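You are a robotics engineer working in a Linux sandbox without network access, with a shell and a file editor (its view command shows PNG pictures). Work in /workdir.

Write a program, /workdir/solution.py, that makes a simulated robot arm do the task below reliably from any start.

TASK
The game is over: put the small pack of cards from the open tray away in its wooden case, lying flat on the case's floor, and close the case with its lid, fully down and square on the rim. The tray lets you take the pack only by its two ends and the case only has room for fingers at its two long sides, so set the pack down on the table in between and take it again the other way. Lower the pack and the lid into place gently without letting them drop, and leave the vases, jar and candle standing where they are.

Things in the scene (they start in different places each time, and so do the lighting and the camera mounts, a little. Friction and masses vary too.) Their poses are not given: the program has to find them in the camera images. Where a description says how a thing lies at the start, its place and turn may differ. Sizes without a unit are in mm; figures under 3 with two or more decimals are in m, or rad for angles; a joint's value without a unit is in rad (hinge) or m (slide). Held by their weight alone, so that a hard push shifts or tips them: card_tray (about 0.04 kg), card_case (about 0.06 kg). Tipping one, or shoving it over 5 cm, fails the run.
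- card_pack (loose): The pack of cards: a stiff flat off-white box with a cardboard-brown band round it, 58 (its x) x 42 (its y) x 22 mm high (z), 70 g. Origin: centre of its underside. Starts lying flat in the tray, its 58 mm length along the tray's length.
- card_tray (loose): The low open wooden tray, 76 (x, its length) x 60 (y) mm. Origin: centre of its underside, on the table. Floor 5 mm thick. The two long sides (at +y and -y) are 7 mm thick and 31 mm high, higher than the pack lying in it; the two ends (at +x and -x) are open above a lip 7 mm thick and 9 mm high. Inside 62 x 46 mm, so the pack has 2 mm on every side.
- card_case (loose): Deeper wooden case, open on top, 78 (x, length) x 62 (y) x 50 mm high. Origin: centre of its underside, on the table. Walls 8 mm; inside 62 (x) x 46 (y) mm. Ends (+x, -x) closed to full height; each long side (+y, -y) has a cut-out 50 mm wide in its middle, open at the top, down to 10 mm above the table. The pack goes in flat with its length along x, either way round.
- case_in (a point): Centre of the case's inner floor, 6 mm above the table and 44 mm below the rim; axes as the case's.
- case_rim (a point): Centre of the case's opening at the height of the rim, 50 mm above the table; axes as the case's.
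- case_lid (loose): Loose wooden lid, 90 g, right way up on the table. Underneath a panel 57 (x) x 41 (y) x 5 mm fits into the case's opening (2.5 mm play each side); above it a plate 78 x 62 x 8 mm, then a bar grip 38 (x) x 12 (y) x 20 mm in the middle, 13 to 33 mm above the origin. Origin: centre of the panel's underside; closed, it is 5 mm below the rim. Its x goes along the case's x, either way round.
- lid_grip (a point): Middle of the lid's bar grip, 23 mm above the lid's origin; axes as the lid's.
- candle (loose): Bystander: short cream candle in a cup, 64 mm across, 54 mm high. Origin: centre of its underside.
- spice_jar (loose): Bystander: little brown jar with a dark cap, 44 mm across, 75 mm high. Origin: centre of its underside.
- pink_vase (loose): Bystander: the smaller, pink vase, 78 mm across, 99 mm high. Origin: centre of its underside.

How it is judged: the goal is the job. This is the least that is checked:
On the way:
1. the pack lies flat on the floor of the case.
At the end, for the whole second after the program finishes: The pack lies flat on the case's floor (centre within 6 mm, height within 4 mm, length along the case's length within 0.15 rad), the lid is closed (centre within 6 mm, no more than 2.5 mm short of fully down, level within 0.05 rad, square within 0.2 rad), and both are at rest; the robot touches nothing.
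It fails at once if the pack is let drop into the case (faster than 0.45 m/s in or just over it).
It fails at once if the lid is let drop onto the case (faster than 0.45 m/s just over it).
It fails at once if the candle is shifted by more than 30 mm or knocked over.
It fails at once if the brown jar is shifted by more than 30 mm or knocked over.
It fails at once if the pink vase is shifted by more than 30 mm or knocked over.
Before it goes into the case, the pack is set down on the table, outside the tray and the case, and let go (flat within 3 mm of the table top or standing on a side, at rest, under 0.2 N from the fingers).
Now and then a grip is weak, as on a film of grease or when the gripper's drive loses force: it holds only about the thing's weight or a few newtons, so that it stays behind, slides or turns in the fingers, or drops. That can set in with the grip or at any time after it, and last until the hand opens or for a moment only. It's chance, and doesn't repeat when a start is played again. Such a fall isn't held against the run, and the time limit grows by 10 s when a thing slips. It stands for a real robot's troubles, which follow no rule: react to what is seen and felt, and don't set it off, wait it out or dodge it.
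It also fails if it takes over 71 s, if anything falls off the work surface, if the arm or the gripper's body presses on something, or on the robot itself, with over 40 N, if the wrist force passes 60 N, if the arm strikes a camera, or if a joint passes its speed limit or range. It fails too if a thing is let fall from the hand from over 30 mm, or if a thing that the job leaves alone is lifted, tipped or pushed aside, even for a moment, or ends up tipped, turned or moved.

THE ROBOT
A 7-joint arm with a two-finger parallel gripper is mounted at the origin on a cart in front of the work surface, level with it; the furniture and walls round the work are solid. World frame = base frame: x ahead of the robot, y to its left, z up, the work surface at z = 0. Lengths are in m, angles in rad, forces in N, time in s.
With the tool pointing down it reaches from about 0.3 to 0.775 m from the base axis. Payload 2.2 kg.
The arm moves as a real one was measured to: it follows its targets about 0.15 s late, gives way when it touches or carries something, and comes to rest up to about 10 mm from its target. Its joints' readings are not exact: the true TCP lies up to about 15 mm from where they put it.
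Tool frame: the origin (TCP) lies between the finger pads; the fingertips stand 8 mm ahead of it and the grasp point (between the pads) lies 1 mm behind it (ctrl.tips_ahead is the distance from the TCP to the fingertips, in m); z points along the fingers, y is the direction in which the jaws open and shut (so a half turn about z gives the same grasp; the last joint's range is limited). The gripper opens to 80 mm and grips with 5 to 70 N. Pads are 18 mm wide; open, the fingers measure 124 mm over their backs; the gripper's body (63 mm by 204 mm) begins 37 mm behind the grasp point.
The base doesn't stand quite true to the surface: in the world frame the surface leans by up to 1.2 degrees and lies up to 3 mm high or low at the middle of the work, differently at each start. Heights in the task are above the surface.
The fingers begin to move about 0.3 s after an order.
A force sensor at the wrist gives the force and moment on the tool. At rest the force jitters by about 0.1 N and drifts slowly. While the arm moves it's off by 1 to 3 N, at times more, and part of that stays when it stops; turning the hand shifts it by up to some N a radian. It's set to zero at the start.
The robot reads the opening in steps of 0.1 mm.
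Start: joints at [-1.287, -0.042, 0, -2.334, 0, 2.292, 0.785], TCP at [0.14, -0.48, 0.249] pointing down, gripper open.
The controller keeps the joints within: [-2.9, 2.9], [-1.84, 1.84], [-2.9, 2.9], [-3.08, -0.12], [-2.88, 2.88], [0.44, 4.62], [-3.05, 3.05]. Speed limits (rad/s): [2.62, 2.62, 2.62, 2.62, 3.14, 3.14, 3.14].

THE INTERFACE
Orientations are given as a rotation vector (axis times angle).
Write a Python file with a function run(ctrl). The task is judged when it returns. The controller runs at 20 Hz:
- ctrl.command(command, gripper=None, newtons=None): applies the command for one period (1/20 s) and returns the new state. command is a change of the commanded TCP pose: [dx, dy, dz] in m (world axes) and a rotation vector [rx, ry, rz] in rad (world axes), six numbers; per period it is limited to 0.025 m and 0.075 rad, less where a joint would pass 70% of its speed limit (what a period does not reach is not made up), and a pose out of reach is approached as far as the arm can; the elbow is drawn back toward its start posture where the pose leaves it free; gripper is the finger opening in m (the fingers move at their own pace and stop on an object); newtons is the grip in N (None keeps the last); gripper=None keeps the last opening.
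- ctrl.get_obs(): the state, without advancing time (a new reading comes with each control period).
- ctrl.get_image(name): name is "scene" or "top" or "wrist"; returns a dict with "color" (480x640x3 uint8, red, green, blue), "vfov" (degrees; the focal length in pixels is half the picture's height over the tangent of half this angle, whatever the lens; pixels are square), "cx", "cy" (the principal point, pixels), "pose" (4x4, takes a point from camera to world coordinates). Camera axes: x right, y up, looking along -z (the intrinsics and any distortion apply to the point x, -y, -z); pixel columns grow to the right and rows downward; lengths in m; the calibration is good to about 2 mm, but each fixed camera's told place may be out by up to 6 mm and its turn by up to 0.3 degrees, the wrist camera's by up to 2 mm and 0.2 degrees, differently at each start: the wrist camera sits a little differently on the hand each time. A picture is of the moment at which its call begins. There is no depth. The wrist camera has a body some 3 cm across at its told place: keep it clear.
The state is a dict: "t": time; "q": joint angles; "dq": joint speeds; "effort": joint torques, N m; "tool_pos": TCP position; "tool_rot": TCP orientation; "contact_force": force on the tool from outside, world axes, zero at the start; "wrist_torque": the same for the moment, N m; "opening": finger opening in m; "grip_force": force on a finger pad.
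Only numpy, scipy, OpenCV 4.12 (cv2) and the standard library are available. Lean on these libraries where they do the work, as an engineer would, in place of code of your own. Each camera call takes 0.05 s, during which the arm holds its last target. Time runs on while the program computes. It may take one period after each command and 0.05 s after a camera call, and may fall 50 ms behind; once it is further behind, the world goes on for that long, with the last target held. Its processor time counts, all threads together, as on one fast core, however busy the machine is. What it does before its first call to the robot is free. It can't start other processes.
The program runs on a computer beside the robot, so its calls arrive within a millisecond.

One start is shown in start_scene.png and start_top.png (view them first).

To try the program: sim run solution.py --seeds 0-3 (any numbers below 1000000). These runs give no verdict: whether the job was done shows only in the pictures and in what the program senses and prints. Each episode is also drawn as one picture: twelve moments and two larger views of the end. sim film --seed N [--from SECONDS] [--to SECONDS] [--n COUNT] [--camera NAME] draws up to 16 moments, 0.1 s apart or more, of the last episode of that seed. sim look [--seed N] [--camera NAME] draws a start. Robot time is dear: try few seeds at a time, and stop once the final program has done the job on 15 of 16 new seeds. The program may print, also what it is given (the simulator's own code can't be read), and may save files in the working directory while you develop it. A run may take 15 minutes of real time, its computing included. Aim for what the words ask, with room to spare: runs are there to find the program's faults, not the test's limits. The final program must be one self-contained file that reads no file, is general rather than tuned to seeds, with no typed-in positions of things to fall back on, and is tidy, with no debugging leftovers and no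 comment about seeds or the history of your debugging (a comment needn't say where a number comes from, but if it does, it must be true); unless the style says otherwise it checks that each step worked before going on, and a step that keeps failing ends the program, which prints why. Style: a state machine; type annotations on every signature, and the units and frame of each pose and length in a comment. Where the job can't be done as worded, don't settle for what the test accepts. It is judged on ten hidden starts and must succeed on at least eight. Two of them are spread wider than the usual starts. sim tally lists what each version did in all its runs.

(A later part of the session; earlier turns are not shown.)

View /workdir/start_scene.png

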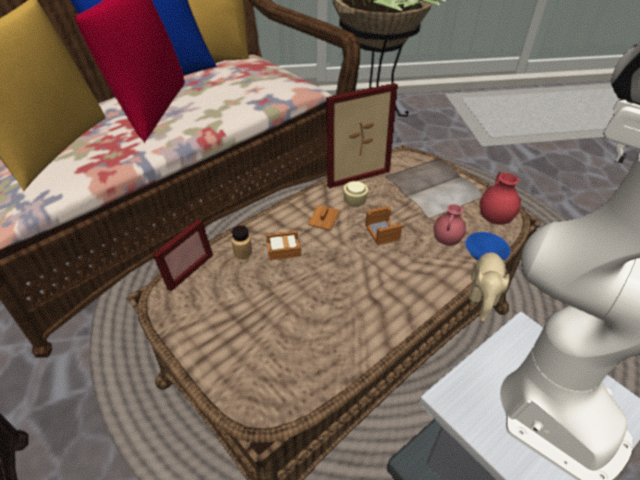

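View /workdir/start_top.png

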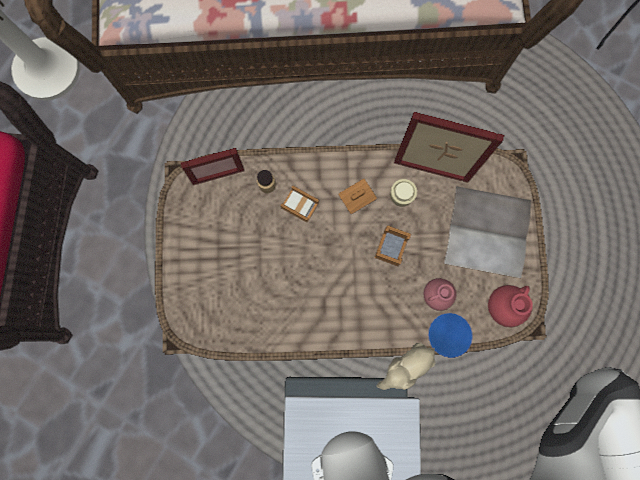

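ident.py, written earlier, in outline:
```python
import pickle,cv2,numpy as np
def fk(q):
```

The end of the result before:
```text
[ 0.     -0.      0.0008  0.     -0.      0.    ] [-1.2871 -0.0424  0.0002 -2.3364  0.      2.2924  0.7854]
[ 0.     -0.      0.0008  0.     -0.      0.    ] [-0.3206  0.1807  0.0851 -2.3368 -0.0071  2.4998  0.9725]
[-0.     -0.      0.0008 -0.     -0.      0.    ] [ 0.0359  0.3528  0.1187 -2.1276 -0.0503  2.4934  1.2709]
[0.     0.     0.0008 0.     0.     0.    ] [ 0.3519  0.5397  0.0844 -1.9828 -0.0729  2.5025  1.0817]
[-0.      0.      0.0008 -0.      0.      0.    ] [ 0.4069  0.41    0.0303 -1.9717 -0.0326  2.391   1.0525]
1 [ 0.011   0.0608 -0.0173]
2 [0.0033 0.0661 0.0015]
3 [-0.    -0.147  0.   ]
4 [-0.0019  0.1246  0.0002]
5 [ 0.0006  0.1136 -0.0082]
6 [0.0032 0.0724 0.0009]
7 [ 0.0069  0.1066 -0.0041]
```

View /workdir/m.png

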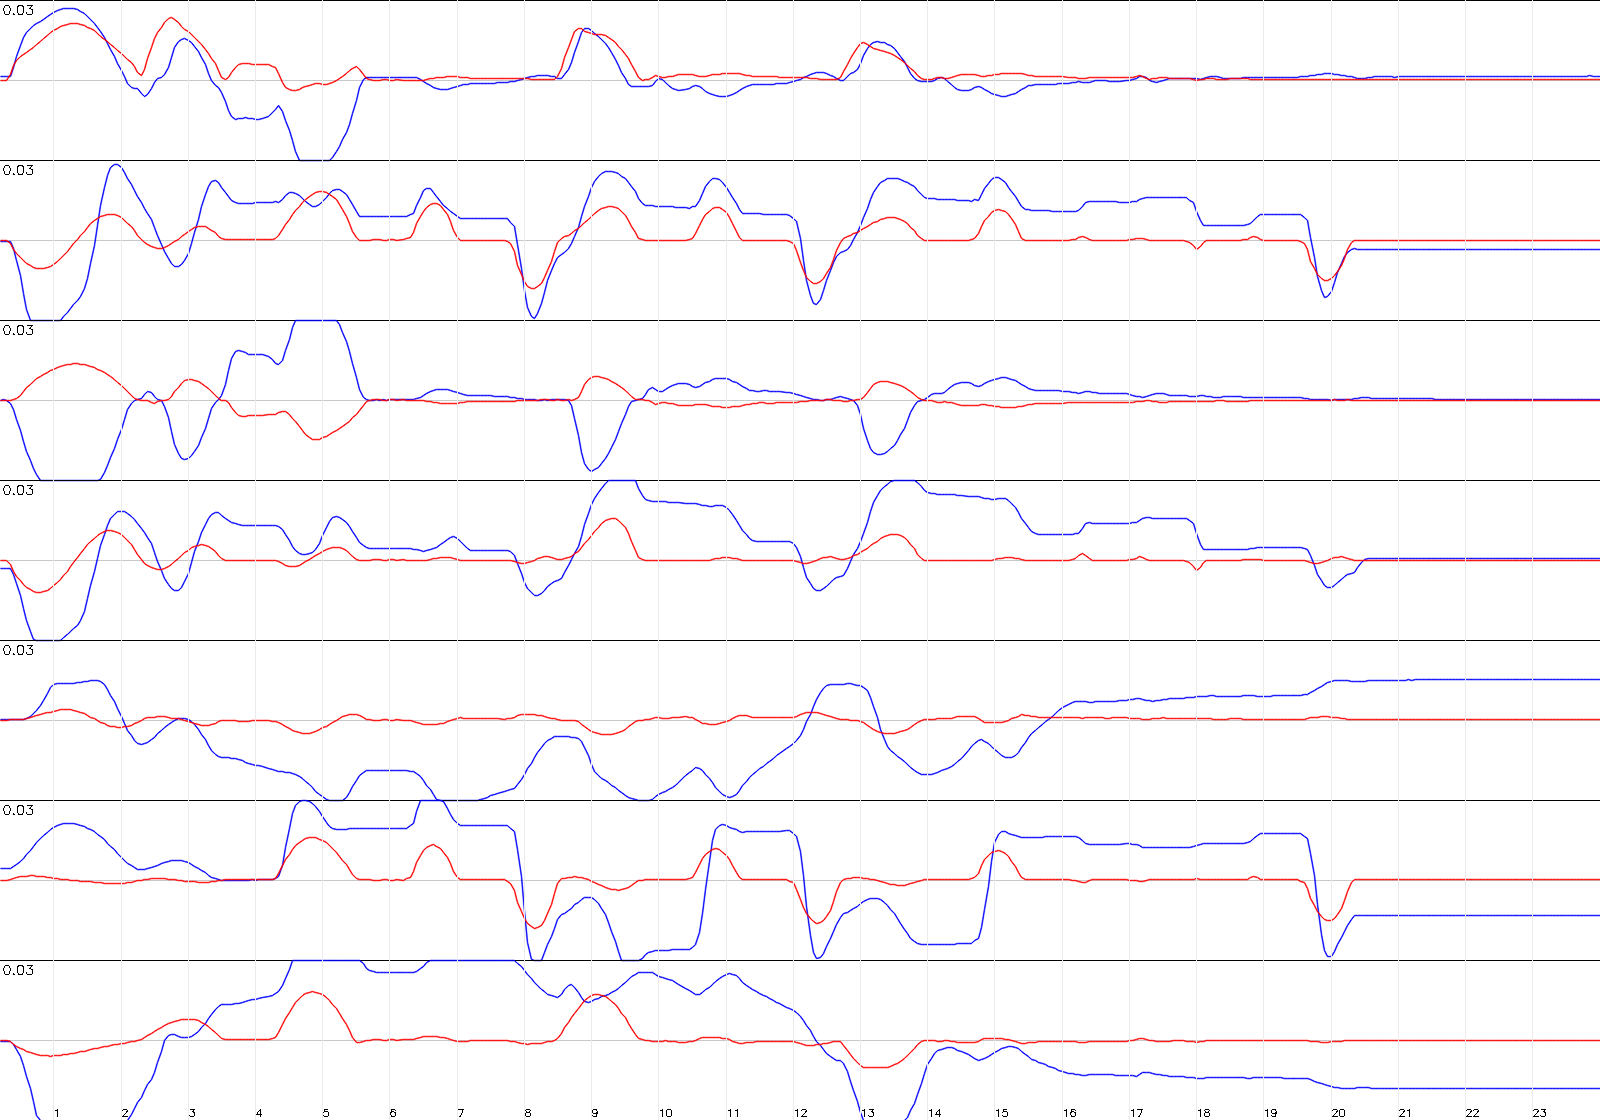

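```bash
cd /workdir; cat > src/e_arm.py <<'E'
# --------------------------------------------------------------------------------------- arm

PERIOD = 0.05  # s
LAG = 0.15  # s by which the arm follows its targets
# Modified Denavit-Hartenberg rows: link length (m), link offset (m), twist (rad).
LINKS = ((0.0, 0.333, 0.0), (0.0, 0.0, -np.pi / 2), (0.0, 0.316, np.pi / 2),
         (0.0825, 0.0, np.pi / 2), (-0.0825, 0.384, -np.pi / 2), (0.0, 0.0, np.pi / 2),
         (0.088, 0.0, np.pi / 2))
LINK_POSES = [make_pose((a, 0, 0), (twist, 0, 0)) @ make_pose((0, 0, d)) for a, d, twist in LINKS]
# A little less than friction holds each joint back from its target (rad).
STICTION = np.array([0.001, 0.005, 0.001, 0.005, 0.014, 0.014, 0.018])
BOOST = 5.0
GAIN = 0.2


def jacobian(joints: Array, tcp: Array) -> Array:
    """TCP motion (m and rad, world axes) per rad of each joint, the TCP at `tcp` (m, world)."""
    frame, axes, origins = np.eye(4), [], []
    for link, angle in zip(LINK_POSES, joints):
        frame = frame @ link @ make_pose((0, 0, 0), angle * UP)
        axes.append(frame[:3, 2])
        origins.append(frame[:3, 3])
    return np.vstack([np.cross(axes, tcp - np.array(origins)).T, np.transpose(axes)])


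class Arm:
    """Makes the measured tool pose follow a reference, despite lag and joint friction."""

    def __init__(self, ctrl: Any) -> None:
        self.ctrl = ctrl
        self.obs = ctrl.get_obs()
        self.reference = self.pose  # tool pose, world
        self.history = deque([(self.obs["t"], self.reference)], maxlen=8)
        self.preload = np.zeros(7)  # rad added to each joint's target against its friction

    @property
    def pose(self) -> Array:
        """Measured tool pose, world."""
        return make_pose(self.obs["tool_pos"], self.obs["tool_rot"])

    def step(self, reference: Array, gain: float) -> None:
        """Advance one period toward `reference`, making up `gain` of the tracking error."""
        due = [pose for t, pose in self.history if t <= self.obs["t"] - LAG + 0.01]
        self.error = difference(due[-1] if due else self.history[0][1], self.pose)
        command = difference(reference, self.reference) + gain * self.error
        motion = jacobian(self.obs["q"], self.obs["tool_pos"])
        preload = np.clip(self.preload + BOOST * np.linalg.pinv(motion) @ command, -STICTION, STICTION)
        command += motion @ (preload - self.preload)
        self.reference, self.preload = reference, preload
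        self.obs = self.ctrl.command(command)
        self.history.append((self.obs["t"], reference))
E
cat src/a_head.py src/e_arm.py > probe3.py; cat >> probe3.py <<'E'
import pickle
def run(ctrl):
    global BOOST
    a=Arm(ctrl);L=[]
    def go(p,y,T,hold,g):
        s=a.reference; d=difference(hand_pose(p,y),s); n=int(T*20)
        for i in range(1,n+1+hold):
            u=min(i/n,1); a.step(displaced(s,d*u*u*(3-2*u)),g); L.append(dict(a.obs,err=a.error,ref=a.reference,pre=a.preload))
    go([.5,0,.2],0,2.5,0,.1)
    for BOOST,g in ((0,.2),(5,.2),(10,.2),(5,.3)):
        go([.55,.1,.14],.3,1.0,10,g)
        go([.553,.098,.13],.32,.5,8,g)
        go([.553,.098,.08],.32,1.3,10,g)
        go([.553,.098,.12],.32,1.0,6,g)
        go([.5,-.05,.17],0,1.0,0,g)
    pickle.dump(L,open('data/p3.pkl','wb'))
E
sim run probe3.py --seeds 1; cat > pl3.py <<'E'
from ident import *
L=pickle.load(open('data/p3.pkl','rb'));t=np.array([l['t'] for l in L]);e=np.array([l['err'] for l in L]);z=np.array([l['ref'][2,3] for l in L])
plot([([z-.13],.06),([e[:,0]],.005),([e[:,1]],.005),([e[:,2]],.005),([e[:,3],e[:,4],e[:,5]],.03),(list(np.array([l['contact_force'] for l in L]).T),4)],'m.png',t)
E
python3 pl3.py
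```

View /workdir/m.png

```text
seed 1: ran (29.8 s)
  peaks (forces smoothed over 0.04 s; joint_speed as a share of its limit): {'wrist_N': 1.88, 'joint_speed': 0.26}
seed 1 drawn, picture: /workdir/pics/film_15_1.png
1 run
```

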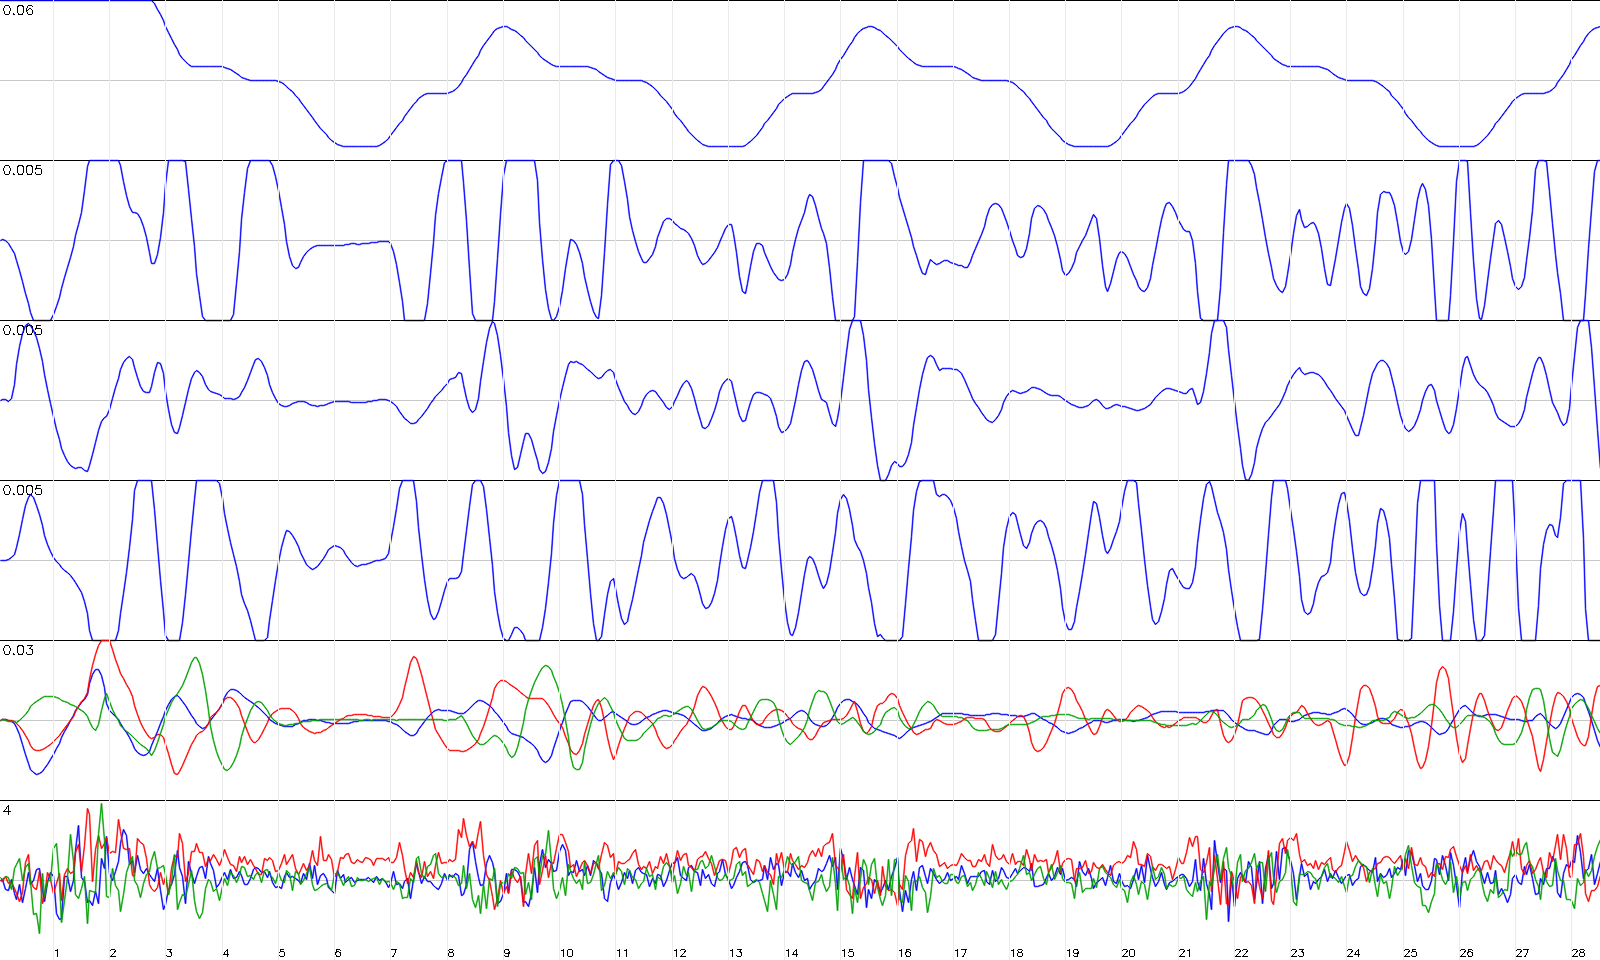

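```bash
cd /workdir; cat > ident2.py <<'E'
from ident import *
D,L1,W=pickle.load(open('data/p1.pkl','rb')); L3=pickle.load(open('data/p3.pkl','rb'))
Q0=np.array([-1.287,-0.042,0,-2.334,0,2.292,0.785])
def FK(q):
    T,J=fk(q); return T@make_pose([0,0,-.0008]),J
c1=[];prev=None
for l in L1:
    P=hand_pose(l['cmd'],l['yaw']); c1.append(np.zeros(6) if prev is None else difference(P,prev)); prev=P
c3=[];prev=None
for i,l in enumerate(L3):
    g=.1 if i<50 else (.3 if i>=50+390 else .2)
    if prev is None: c3.append(np.zeros(6))
    else: c3.append(difference(l['ref'],prev['ref'])+g*l['err']+FK(prev['q'])[1]@(l['pre']-prev['pre']))
    prev=l
def cmdq(cs,k):
    x=Q0.copy();T0=FK(x)[0];out=[]
    for c in cs:
        T0=displaced(T0,c);J=FK(x)[1];Ji=np.linalg.pinv(J)
        x=x+k*(np.eye(7)-Ji@J)@(Q0-x)
        for _ in range(2):
            T,J=FK(x); x=x+np.linalg.pinv(J)@difference(T0,T)
        out.append(x)
    return np.array(out)
if __name__=='__main__':
  for k in (0,.01,.02,.05,.1,.2,.4):
    print(k,[(cmdq(c,k)[:-3]-np.array([l['q'] for l in L])[3:]).std(0) for c,L in ((c1,L1),(c3,L3))])
E
python3 ident2.py
```

```text
0 [array([0.16  , 0.0447, 0.1756, 0.0154, 0.174 , 0.0352, 0.113 ]), array([0.1859, 0.0361, 0.1868, 0.0212, 0.1504, 0.0298, 0.1056])]
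0.01 [array([0.1197, 0.03  , 0.1296, 0.014 , 0.133 , 0.0251, 0.0896]), array([0.1531, 0.031 , 0.1543, 0.0205, 0.1267, 0.0252, 0.0897])]
0.02 [array([0.1164, 0.0281, 0.1262, 0.0137, 0.1266, 0.0242, 0.0856]), array([0.1526, 0.0306, 0.1538, 0.0205, 0.1242, 0.0248, 0.088 ])]
0.05 [array([0.117 , 0.0274, 0.1275, 0.0135, 0.1234, 0.0241, 0.0833]), array([0.1564, 0.03  , 0.1577, 0.0204, 0.1214, 0.0246, 0.0863])]
0.1 [array([0.1182, 0.0272, 0.1288, 0.0134, 0.1225, 0.0241, 0.0825]), array([0.1598, 0.0295, 0.1611, 0.0204, 0.1199, 0.0246, 0.0854])]
0.2 [array([0.1189, 0.0269, 0.1296, 0.0133, 0.122 , 0.0242, 0.082 ]), array([0.1622, 0.029 , 0.1635, 0.0203, 0.119 , 0.0245, 0.0849])]
0.4 [array([0.1192, 0.0267, 0.13  , 0.0132, 0.1218, 0.0242, 0.0819]), array([0.1635, 0.0286, 0.1648, 0.0202, 0.1185, 0.0246, 0.0847])]
```

```bash
cd /workdir; cat > ident3.py <<'E'
from ident2 import *
q=np.array([l['q'] for l in L1]);a=cmdq(c1,0)
for i in range(0,len(q),20): print(i,q[i],a[i,2])
def cmdq2(cs,k,w):
    x=Q0.copy();T0=FK(x)[0];out=[]
    for c in cs:
        T0=displaced(T0,c);J=FK(x)[1];Ji=np.linalg.pinv(J)
        x=x+k*(np.eye(7)-Ji@J)@((Q0-x)*w)
        for _ in range(2):
            T,J=FK(x); x=x+np.linalg.pinv(J)@difference(T0,T)
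        out.append(x)
    return np.array(out)
for w in ([0,0,1,0,0,0,0],[0,1,1,1,0,0,0],[0,1,1,1,1,1,0]):
  for k in (.02,.05,.1,.2):
    print(w,k,[(cmdq2(c,k,np.array(w))[:-3]-np.array([l['q'] for l in L])[3:]).std(0)[2] for c,L in ((c1,L1),(c3,L3))])
E
python3 ident3.py
```

```text
0 [-1.2871 -0.0424  0.0002 -2.3364  0.      2.2924  0.7854] 0.0
20 [-1.0791 -0.1535  0.1675 -2.4651  0.0172  2.2924  0.7534] 0.21882485331227308
40 [-0.7411 -0.0883  0.3192 -2.3785  0.037   2.2924  0.6726] 0.42058613105084247
60 [-0.4441 -0.0779  0.3848 -2.3674  0.037   2.2924  0.7409] 0.6254237654643937
80 [-0.3073 -0.0582  0.3035 -2.3472  0.037   2.2924  0.7554] 0.6329159272426331
100 [-0.3206  0.1807  0.0851 -2.3368 -0.0071  2.4998  0.9725] 0.45727888750388135
120 [-0.323   0.2275  0.063  -2.311  -0.0071  2.5228  1.0211] 0.44573367407021247
140 [-0.3076  0.3561  0.0463 -2.3056 -0.0071  2.6453  1.0211] 0.3865322984935091
160 [-0.3011  0.2271  0.0414 -2.2946 -0.0071  2.5405  1.0211] 0.4714021199265988
180 [-0.05    0.2868  0.1354 -2.2088 -0.0351  2.5086  1.2286] 0.5518901278546527
200 [ 0.0359  0.3528  0.1187 -2.1276 -0.0503  2.4934  1.2709] 0.5520174154080357
220 [ 0.0735  0.4679  0.0788 -2.1091 -0.0503  2.5591  1.2709] 0.4846308754716191
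240 [ 0.0887  0.3853  0.0653 -2.0961 -0.0496  2.4996  1.2709] 0.5711841418095046
260 [ 0.2343  0.3713  0.1261 -2.0661 -0.0518  2.4391  1.1739] 0.6501457461562685
280 [ 0.3098  0.4309  0.1301 -1.9992 -0.0729  2.4391  1.0849] 0.658851799127506
300 [ 0.3519  0.5397  0.0844 -1.9828 -0.0729  2.5025  1.0817] 0.5883195780572239
320 [ 0.372   0.5397  0.0625 -1.9772 -0.0654  2.5025  1.0728] 0.5873485116503251
340 [ 0.3894  0.5397  0.048  -1.9758 -0.0528  2.5025  1.0674] 0.5872264187650454
360 [ 0.3976  0.5397  0.0383 -1.9757 -0.044   2.5025  1.0601] 0.5896475858374186
380 [ 0.4033  0.5377  0.0327 -1.9715 -0.0391  2.5025  1.0567] 0.6270821411400096
400 [ 0.4069  0.41    0.0303 -1.9717 -0.0326  2.391   1.0525] 0.6831273119236319
420 [ 0.4098  0.41    0.0273 -1.9717 -0.0309  2.391   1.0514] 0.6831273119236316
440 [ 0.4117  0.41    0.0252 -1.9717 -0.0297  2.391   1.0507] 0.6831273119236317
460 [ 0.4129  0.41    0.024  -1.9718 -0.0291  2.391   1.0502] 0.6831273119236315
[0, 0, 1, 0, 0, 0, 0] 0.02 [np.float64(0.027797448561950107), np.float64(0.053643027439515795)]
[0, 0, 1, 0, 0, 0, 0] 0.05 [np.float64(0.02060629255946275), np.float64(0.021900512135678427)]
[0, 0, 1, 0, 0, 0, 0] 0.1 [np.float64(0.052193512438468995), np.float64(0.06516952396825253)]
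[0, 0, 1, 0, 0, 0, 0] 0.2 [np.float64(0.0751373575016098), np.float64(0.09360295183342583)]
[0, 1, 1, 1, 0, 0, 0] 0.02 [np.float64(0.028746299151236315), np.float64(0.046779838628988296)]
[0, 1, 1, 1, 0, 0, 0] 0.05 [np.float64(0.017856950720954945), np.float64(0.02511398502111494)]
[0, 1, 1, 1, 0, 0, 0] 0.1 [np.float64(0.05186352368711309), np.float64(0.06713640892590807)]
[0, 1, 1, 1, 0, 0, 0] 0.2 [np.float64(0.07531027546957247), np.float64(0.09443499742701389)]
[0, 1, 1, 1, 1, 1, 0] 0.02 [np.float64(0.03301363581976954), np.float64(0.03492071734417449)]
[0, 1, 1, 1, 1, 1, 0] 0.05 [np.float64(0.017315678578718664), np.float64(0.03260617743496433)]
[0, 1, 1, 1, 1, 1, 0] 0.1 [np.float64(0.05239970883059761), np.float64(0.07176000322399818)]
[0, 1, 1, 1, 1, 1, 0] 0.2 [np.float64(0.07585872594218158), np.float64(0.09728159060625846)]
```

```bash
cd /workdir; cat > ident4.py <<'E'
from ident2 import *
from scipy.optimize import differential_evolution as de
def cmdq3(cs,L):
    q=np.array([l['q'] for l in L]);q3=np.r_[q[3:,2],[q[-1,2]]*3]
    x=Q0.copy();T0=FK(x)[0];out=[]
    for c,t3 in zip(cs,q3):
        T0=displaced(T0,c)
        for _ in range(3):
            T,J=FK(x); x=x+np.linalg.pinv(J)@difference(T0,T); n=np.linalg.svd(J)[2][-1]; x=x+n*(t3-x[2])/n[2]
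        out.append(x)
    return np.array(out),q,np.array([l['t'] for l in L])
data=[cmdq3(c1,L1),cmdq3(c3,L3)]
def plant(qc,t,P,q0):
    tau,T,m,d,b=P; dt=.0125
    tt=np.arange(t[0]-.05,t[-1]+1e-6,dt); tk=np.c_[t-.05+1e-6,t].ravel(); qk=np.c_[np.r_[qc[0],qc[:-1]],qc].ravel()
    u=np.interp(tt[:,None]-tau,tk,qk)+b
    q=np.full_like(tau,q0);v=0*q;o=[]
    for k in range(len(tt)):
        f=m*v/dt+u[k]-q; v=np.sign(f)*np.maximum(np.abs(f)-d,0)/(m/dt+T+dt); q=q+v*dt; o.append(q)
    return np.array(o)[np.round((t-tt[0])/dt).astype(int)]
R=[]
for j in (0,1,3,4,5,6):
    def cost(P): return sum(np.abs(plant(qc[:,j],t,P,q[0,j])-q[:,j,None]).mean(0) for qc,q,t in data)/2
    r=de(cost,[(0,.15),(0,.25),(0,.02),(0,.035),(-.01,.01)],vectorized=True,updating='deferred',maxiter=40,popsize=20,polish=False,seed=0)
    print(j+1,r.x,r.fun)
E
time python3 ident4.py
```

```text
1 [0.0497 0.0654 0.0053 0.0021 0.0021] 0.0016057262696565506
2 [0.0877 0.1037 0.0097 0.0139 0.0037] 0.003279108206065147
4 [0.132  0.0778 0.0003 0.0118 0.0024] 0.004326946795486831
5 [0.0568 0.1682 0.0034 0.0189 0.0034] 0.003561583923108522
6 [0.0457 0.0824 0.011  0.0254 0.0027] 0.0029766360320397905
7 [ 0.0684  0.121   0.0012  0.0199 -0.0015] 0.006123887714794744

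real	0m9.991s
user	0m10.302s
sys	0m0.207s
```

```bash
cd /workdir; cat > mock.py <<'E'
from ident2 import *
from collections import deque
import sys
class Mock:
    def __init__(s,v=0):
        s.qc=Q0.copy();s.q=Q0.copy();s.v=np.zeros(7);s.T0=FK(Q0)[0];s.t=0;s.buf=deque([Q0.copy()]*40,40)
        s.tau=np.array([4,6,4,7,4,4,5]);s.T=np.array([.065,.10,.065,.1,.12,.09,.12]);s.m=np.array([.0053,.007,.005,.003,.002,.004,.001]);s.d=np.array([.002,.008,.002,.008,.019,.02,.022])*(1,1.3,.8)[v]
    def get_obs(s):
        T=FK(s.q)[0];return dict(t=s.t,q=s.q.copy(),tool_pos=T[:3,3],tool_rot=Rotation.from_matrix(T[:3,:3]).as_rotvec())
    def command(s,c,**k):
        s.T0=displaced(s.T0,c);x=s.qc;J=FK(x)[1];x=x+.04*(np.eye(7)-np.linalg.pinv(J)@J)[:,2]*(-x[2])
        T,J=FK(x);x=x+np.linalg.pinv(J)@difference(s.T0,T);dt=.0125
        for k in range(4):
            s.buf.append(s.qc+(x-s.qc)*(k+1)/4);u=np.array([s.buf[-1-s.tau[j]][j] for j in range(7)])
            f=s.m*s.v/dt+u-s.q;s.v=np.sign(f)*np.maximum(np.abs(f)-s.d,0)/(s.m/dt+s.T+dt);s.q=s.q+s.v*dt
        s.qc=x;s.t+=.05;return s.get_obs()
class A:
    def __init__(s,c,boost,scale,alpha,mode):
        s.c=c;s.obs=c.get_obs();s.reference=s.pose;s.pre=np.zeros(7);s.b=boost;s.S=scale*np.array([.002,.008,.002,.008,.019,.02,.022]);s.alpha=alpha;s.mode=mode
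        s.qr=deque([np.zeros(6)]*2,2);s.qt=deque([np.zeros(6)]*2,2);s.pr=np.zeros(6);s.pt=np.zeros(6)
    pose=property(lambda s:make_pose(s.obs['tool_pos'],s.obs['tool_rot']))
    def step(s,ref,g):
        s.error=difference(s.reference,s.pose)-s.pr
        mv=difference(ref,s.reference); corr=g*s.alpha*(s.error-s.pt*s.mode)
        J=FK(s.obs['q'])[1];pre=np.clip(s.pre+s.b*np.linalg.pinv(J)@mv,-s.S,s.S)
        s.obs=s.c.command(mv+corr+J@(pre-s.pre));s.pre=pre;s.reference=ref
        s.pr=(s.pr-s.qr[1])*.68+mv; s.qr.append(mv)
        s.pt=(s.pt-s.qt[1])*.68+corr; s.qt.append(corr)
def trial(args,v=0,L=None):
    a=A(Mock(v),*args[:4]);E={}
    def go(p,y,T,hold,g,n_=None):
        s=a.reference;d=difference(hand_pose(p,y),s);n=int(T*20)
        for i in range(1,n+1+hold):
            u=min(i/n,1);a.step(displaced(s,d*u*u*(3-2*u)),g if i<=n else 1)
            e=difference(a.reference,a.pose)
            if n_: E.setdefault(n_,[]).append(np.hypot(*e[:2]))
            if L is not None: L.append(dict(a.obs,err=a.error,ref=a.reference))
        return np.hypot(*e[:2])
    gt=args[4];r=[]
    go([.5,0,.2],0,2.5,0,gt)
    for x,y,yaw in((.55,.15,.3),(.68,-.1,-.3),(.42,.1,1.5)):
        go([x,y,.09],yaw,1.2,6,gt)
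        r.append(go([x+.003,y-.002,.08],yaw+.02,.4,6,1))
        go([x+.003,y-.002,.03],yaw+.02,1.3,10,1,'down')
        go([x+.003,y-.002,.065],yaw+.02,.9,0,1,'up')
        go([x+.003,y-.002,.09],yaw+.02,.4,0,1)
    return np.array([np.mean(r),np.mean(E['down']),np.max(E['down']),np.mean(E['up']),np.max(E['up'])])*1e3
if __name__=='__main__':
    from multiprocessing import Pool
    np.set_printoptions(precision=1)
    G=[(b,sc,al,mode,gt) for b,sc in((0,0),(4,.8),(10,.8),(30,.8),(10,1.)) for al,mode in((.1,0),(.15,0),(.3,1),(.6,1)) for gt in(0,.3,1)]
    with Pool(4) as p: R=p.starmap(trial,[(g,v) for g in G for v in range(3)])
    R=np.array(R).reshape(-1,3,5).mean(1)
    for g,r in zip(G,R): print(g,r)
E
time OMP_NUM_THREADS=1 python3 mock.py
```

```text
(0, 0, 0.1, 0, 0) [ 2.8  1.3  5.2  5.6 11.1]
(0, 0, 0.1, 0, 0.3) [ 3.1  2.3  6.2  6.  11.8]
(0, 0, 0.1, 0, 1) [ 3.1  2.1  5.9  5.9 11.8]
(0, 0, 0.15, 0, 0) [ 2.1  1.4  3.9  5.1 10.2]
(0, 0, 0.15, 0, 0.3) [ 2.2  2.6  7.8  5.1 11.3]
(0, 0, 0.15, 0, 1) [ 3.5  2.6  9.3  5.1 11.1]
(0, 0, 0.3, 1, 0) [ 2.2  2.9 11.1  3.2  7.6]
(0, 0, 0.3, 1, 0.3) [5.4 2.5 7.7 3.1 7.2]
(0, 0, 0.3, 1, 1) [3.7 2.9 7.7 3.4 7. ]
(0, 0, 0.6, 1, 0) [4.9 3.6 7.4 3.4 9.1]
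(0, 0, 0.6, 1, 0.3) [12.2  8.6 20.4  6.7 18. ]
(0, 0, 0.6, 1, 1) [ 7.9  5.1 15.9  4.  10.1]
(4, 0.8, 0.1, 0, 0) [2.3 1.1 2.8 1.9 4.3]
(4, 0.8, 0.1, 0, 0.3) [4.  2.5 6.4 2.2 4.6]
(4, 0.8, 0.1, 0, 1) [3.8 2.3 6.  2.2 4.5]
(4, 0.8, 0.15, 0, 0) [1.4 1.4 5.3 2.3 6.6]
(4, 0.8, 0.15, 0, 0.3) [3.8 3.1 9.2 2.4 7.2]
(4, 0.8, 0.15, 0, 1) [5.3 2.6 9.3 2.3 7.2]
(4, 0.8, 0.3, 1, 0) [ 2.8  3.  10.1  3.3  7.7]
(4, 0.8, 0.3, 1, 0.3) [4.8 3.2 8.7 3.4 7. ]
(4, 0.8, 0.3, 1, 1) [ 3.9  3.4 10.   3.9  7.5]
(4, 0.8, 0.6, 1, 0) [ 6.1  4.5 11.8  3.9 10.1]
(4, 0.8, 0.6, 1, 0.3) [12.9  7.7 20.6  6.2 14.8]
(4, 0.8, 0.6, 1, 1) [ 9.1  4.4 14.8  3.6  9. ]
(10, 0.8, 0.1, 0, 0) [2.  1.1 2.6 1.8 3.5]
(10, 0.8, 0.1, 0, 0.3) [3.9 2.4 6.1 2.1 3.9]
(10, 0.8, 0.1, 0, 1) [3.5 2.2 5.9 2.1 3.9]
(10, 0.8, 0.15, 0, 0) [1.  1.3 4.3 2.  5.5]
(10, 0.8, 0.15, 0, 0.3) [3.7 3.1 9.3 2.1 6.4]
(10, 0.8, 0.15, 0, 1) [4.7 2.7 9.3 2.  6.3]
(10, 0.8, 0.3, 1, 0) [ 2.   3.  11.   3.   7.7]
(10, 0.8, 0.3, 1, 0.3) [5.3 3.  8.  2.9 6.2]
(10, 0.8, 0.3, 1, 1) [4.2 3.3 9.5 3.3 6.8]
(10, 0.8, 0.6, 1, 0) [5.7 4.  8.6 3.3 8.3]
(10, 0.8, 0.6, 1, 0.3) [12.3  7.6 20.8  5.9 13.8]
(10, 0.8, 0.6, 1, 1) [ 8.6  4.6 15.   4.   9.7]
(30, 0.8, 0.1, 0, 0) [2.  1.1 2.8 1.8 3.2]
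(30, 0.8, 0.1, 0, 0.3) [3.9 2.4 6.1 2.1 3.8]
(30, 0.8, 0.1, 0, 1) [3.4 2.2 5.8 2.1 3.8]
(30, 0.8, 0.15, 0, 0) [1.2 1.3 4.1 1.9 4.9]
(30, 0.8, 0.15, 0, 0.3) [3.2 3.  9.1 2.  6. ]
(30, 0.8, 0.15, 0, 1) [4.1 2.6 9.2 1.9 5.9]
(30, 0.8, 0.3, 1, 0) [ 2.   3.  11.6  2.8  7.4]
(30, 0.8, 0.3, 1, 0.3) [5.3 2.8 7.6 2.7 5.9]
(30, 0.8, 0.3, 1, 1) [4.2 3.2 8.6 3.1 6.4]
(30, 0.8, 0.6, 1, 0) [ 5.9  4.3 11.3  3.6  8.7]
(30, 0.8, 0.6, 1, 0.3) [11.8  7.8 21.   5.9 13.9]
(30, 0.8, 0.6, 1, 1) [ 8.3  4.7 14.1  4.3 10.9]
(10, 1.0, 0.1, 0, 0) [2.2 1.2 2.9 1.4 2.8]
(10, 1.0, 0.1, 0, 0.3) [4.4 2.5 6.8 1.6 3.2]
(10, 1.0, 0.1, 0, 1) [4.  2.3 6.3 1.6 3.2]
(10, 1.0, 0.15, 0, 0) [1.4 1.4 4.9 1.9 5.2]
(10, 1.0, 0.15, 0, 0.3) [4.4 3.3 9.1 2.  5.7]
(10, 1.0, 0.15, 0, 1) [5.5 2.8 9.6 1.9 5.8]
(10, 1.0, 0.3, 1, 0) [ 2.6  3.1 10.5  3.5  8.8]
(10, 1.0, 0.3, 1, 0.3) [5.3 2.9 8.2 3.3 7.2]
(10, 1.0, 0.3, 1, 1) [4.4 3.3 9.5 3.7 7.5]
(10, 1.0, 0.6, 1, 0) [ 6.5  4.2 11.5  4.   9.9]
(10, 1.0, 0.6, 1, 0.3) [12.4  7.5 21.1  6.  13.4]
(10, 1.0, 0.6, 1, 1) [ 8.3  4.6 15.   4.4 10.5]

real	0m30.692s
user	1m52.457s
sys	0m0.125s
```

```bash
cd /workdir; cat > mock2.py <<'E'
from mock import *
from multiprocessing import Pool
np.set_printoptions(precision=1)
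if __name__=='__main__':
    G=[(b,sc,np.r_[[ap]*3,[ar]*3],mode,0) for b,sc in((15,.8),(15,1.)) for ap,mode in((.1,0),(.15,0),(.2,0),(.25,1),(.4,1)) for ar in(0,.03,.08)]
    with Pool(4) as p: R=p.starmap(trial,[(g,v) for g in G for v in range(3)])
    R=np.array(R).reshape(-1,3,5).mean(1)
    for g,r in zip(G,R): print(g[:2],'%g %g'%(g[2][0],g[2][3]),g[3],r)
    L=[];trial((15,.9,np.r_[[.15]*3,[.05]*3],0,0),0,L)
    t=np.array([l['t'] for l in L]);e=np.array([l['err'] for l in L]);z=np.array([l['ref'][2,3] for l in L])
    plot([([z-.08],.06),([e[:,0]],.005),([e[:,1]],.005),([e[:,2]],.005),([e[:,3],e[:,4],e[:,5]],.03)],'m.png',t)
E
OMP_NUM_THREADS=1 python3 mock2.py
```

View /workdir/m.png

```text
(15, 0.8) 0.1 0 0 [2.2 1.3 3.4 1.9 3.3]
(15, 0.8) 0.1 0.03 0 [2.1 1.3 3.1 1.8 3.2]
(15, 0.8) 0.1 0.08 0 [2.  1.1 2.5 1.8 3.3]
(15, 0.8) 0.15 0 0 [1.5 1.6 3.8 2.3 4.8]
(15, 0.8) 0.15 0.03 0 [1.4 1.8 5.9 2.2 4.9]
(15, 0.8) 0.15 0.08 0 [1.2 1.4 3.7 2.  5. ]
(15, 0.8) 0.2 0 0 [ 2.3  4.1 12.3  5.  10.9]
(15, 0.8) 0.2 0.03 0 [ 2.7  4.  11.5  4.6  9.7]
(15, 0.8) 0.2 0.08 0 [ 2.3  3.6 11.6  3.3  8.8]
(15, 0.8) 0.25 0 1 [ 2.4  3.6 10.7  3.8  8.5]
(15, 0.8) 0.25 0.03 1 [ 2.6  3.8 11.   4.   8.4]
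(15, 0.8) 0.25 0.08 1 [ 2.2  3.5 11.1  3.   7.8]
(15, 0.8) 0.4 0 1 [ 4.9  3.3 11.1  2.6  7.7]
(15, 0.8) 0.4 0.03 1 [ 4.8  3.5 10.8  2.9  7.9]
(15, 0.8) 0.4 0.08 1 [ 4.6  3.4 10.1  2.8  8.7]
(15, 1.0) 0.1 0 0 [2.4 1.7 4.3 1.6 3.1]
(15, 1.0) 0.1 0.03 0 [2.3 1.6 4.  1.5 2.7]
(15, 1.0) 0.1 0.08 0 [2.1 1.2 2.7 1.3 2.5]
(15, 1.0) 0.15 0 0 [1.9 1.8 4.5 2.4 4.5]
(15, 1.0) 0.15 0.03 0 [1.9 1.8 5.6 2.2 4.4]
(15, 1.0) 0.15 0.08 0 [1.3 1.5 4.2 1.8 4.2]
(15, 1.0) 0.2 0 0 [ 2.4  3.9 12.2  5.5 12.4]
(15, 1.0) 0.2 0.03 0 [ 2.9  4.  12.   5.1 11.6]
(15, 1.0) 0.2 0.08 0 [ 2.1  3.6 12.   3.9  9.4]
(15, 1.0) 0.25 0 1 [ 2.5  3.6 11.3  4.9 10.8]
(15, 1.0) 0.25 0.03 1 [ 2.8  3.7 11.4  4.6  9.9]
(15, 1.0) 0.25 0.08 1 [ 2.1  3.5 11.4  3.6  8.4]
(15, 1.0) 0.4 0 1 [ 5.3  3.6 11.6  3.2  8.8]
(15, 1.0) 0.4 0.03 1 [ 5.   3.6 11.2  3.3  8.7]
(15, 1.0) 0.4 0.08 1 [ 5.1  3.9 11.5  4.2 11.1]
```

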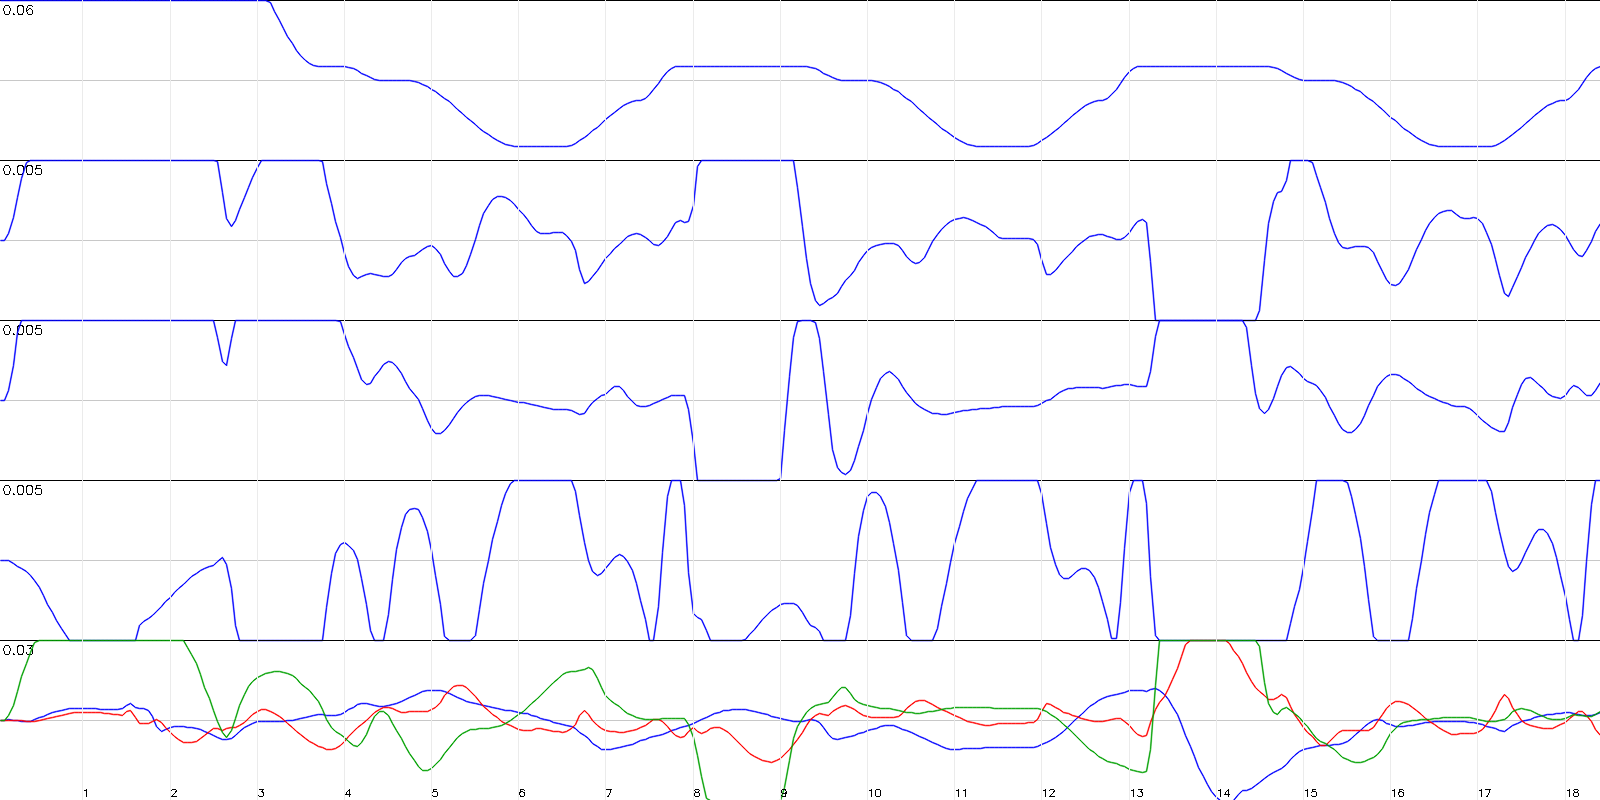

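```bash
cd /workdir; python3 - <<'E'
s=open('mock.py').read()
s=s.replace("s.pr=(s.pr-s.qr[1])*.68+mv;","s.pr=(s.pr-s.qr[1])*.6+s.qr[1]+mv;").replace("s.pt=(s.pt-s.qt[1])*.68+corr;","s.pt=(s.pt-s.qt[1])*.6+s.qt[1]+corr;")
s=s.replace("(s.pr-s.qr[1])*.6+s.qr[1]+mv","(s.pr-s.qr[1])*.6+s.qr[1]+mv").replace("(s.pr-s.qr[1])*.6+s.qr[1]","(s.pr-s.qr[1])*.6+s.qr[1]*.9").replace("(s.pt-s.qt[1])*.6+s.qt[1]","(s.pt-s.qt[1])*.6+s.qt[1]*.9")
open('mock.py','w').write(s)
E
sed -i 's/for ar in(0,.03,.08)/for ar in(.03,.08,.15)/' mock2.py; OMP_NUM_THREADS=1 python3 mock2.py
```

View /workdir/m.png

```text
(15, 0.8) 0.1 0.03 0 [2.  1.  2.1 1.6 2.9]
(15, 0.8) 0.1 0.08 0 [2.  0.9 2.  1.6 2.9]
(15, 0.8) 0.1 0.15 0 [2.3 0.8 2.5 1.4 2.5]
(15, 0.8) 0.15 0.03 0 [1.3 1.3 4.  1.4 2.8]
(15, 0.8) 0.15 0.08 0 [1.2 1.  2.8 1.5 3.1]
(15, 0.8) 0.15 0.15 0 [1.4 0.9 2.7 1.3 2.7]
(15, 0.8) 0.2 0.03 0 [2.  2.1 6.4 2.2 4.4]
(15, 0.8) 0.2 0.08 0 [1.6 1.3 4.2 1.2 3. ]
(15, 0.8) 0.2 0.15 0 [1.3 1.  3.7 1.2 2.7]
(15, 0.8) 0.25 0.03 1 [0.9 0.8 2.1 1.4 2.8]
(15, 0.8) 0.25 0.08 1 [0.9 0.7 2.5 1.4 2.8]
(15, 0.8) 0.25 0.15 1 [1.  0.7 2.5 1.3 2.6]
(15, 0.8) 0.4 0.03 1 [0.7 0.7 2.3 1.2 2.8]
(15, 0.8) 0.4 0.08 1 [0.7 0.7 2.9 1.2 2.8]
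(15, 0.8) 0.4 0.15 1 [0.9 0.7 2.9 1.1 2.6]
(15, 1.0) 0.1 0.03 0 [2.3 1.2 3.4 1.4 2.7]
(15, 1.0) 0.1 0.08 0 [2.3 0.9 2.7 1.2 2.2]
(15, 1.0) 0.1 0.15 0 [2.4 1.  3.7 1.1 2. ]
(15, 1.0) 0.15 0.03 0 [1.7 1.5 4.3 1.4 3.2]
(15, 1.0) 0.15 0.08 0 [1.3 1.  3.  1.1 2.2]
(15, 1.0) 0.15 0.15 0 [1.5 1.  2.8 1.  2.1]
(15, 1.0) 0.2 0.03 0 [2.3 2.5 6.6 2.9 6. ]
(15, 1.0) 0.2 0.08 0 [1.3 1.2 3.2 0.9 2.3]
(15, 1.0) 0.2 0.15 0 [1.3 1.1 4.  1.  2.8]
(15, 1.0) 0.25 0.03 1 [1.1 1.  3.2 1.2 2.7]
(15, 1.0) 0.25 0.08 1 [1.  0.7 2.6 1.  2.2]
(15, 1.0) 0.25 0.15 1 [1.1 0.7 2.5 1.  2.2]
(15, 1.0) 0.4 0.03 1 [0.9 0.8 3.  1.  2.3]
(15, 1.0) 0.4 0.08 1 [0.8 0.8 3.2 0.9 2.3]
(15, 1.0) 0.4 0.15 1 [0.8 0.8 3.1 0.9 2.3]
```

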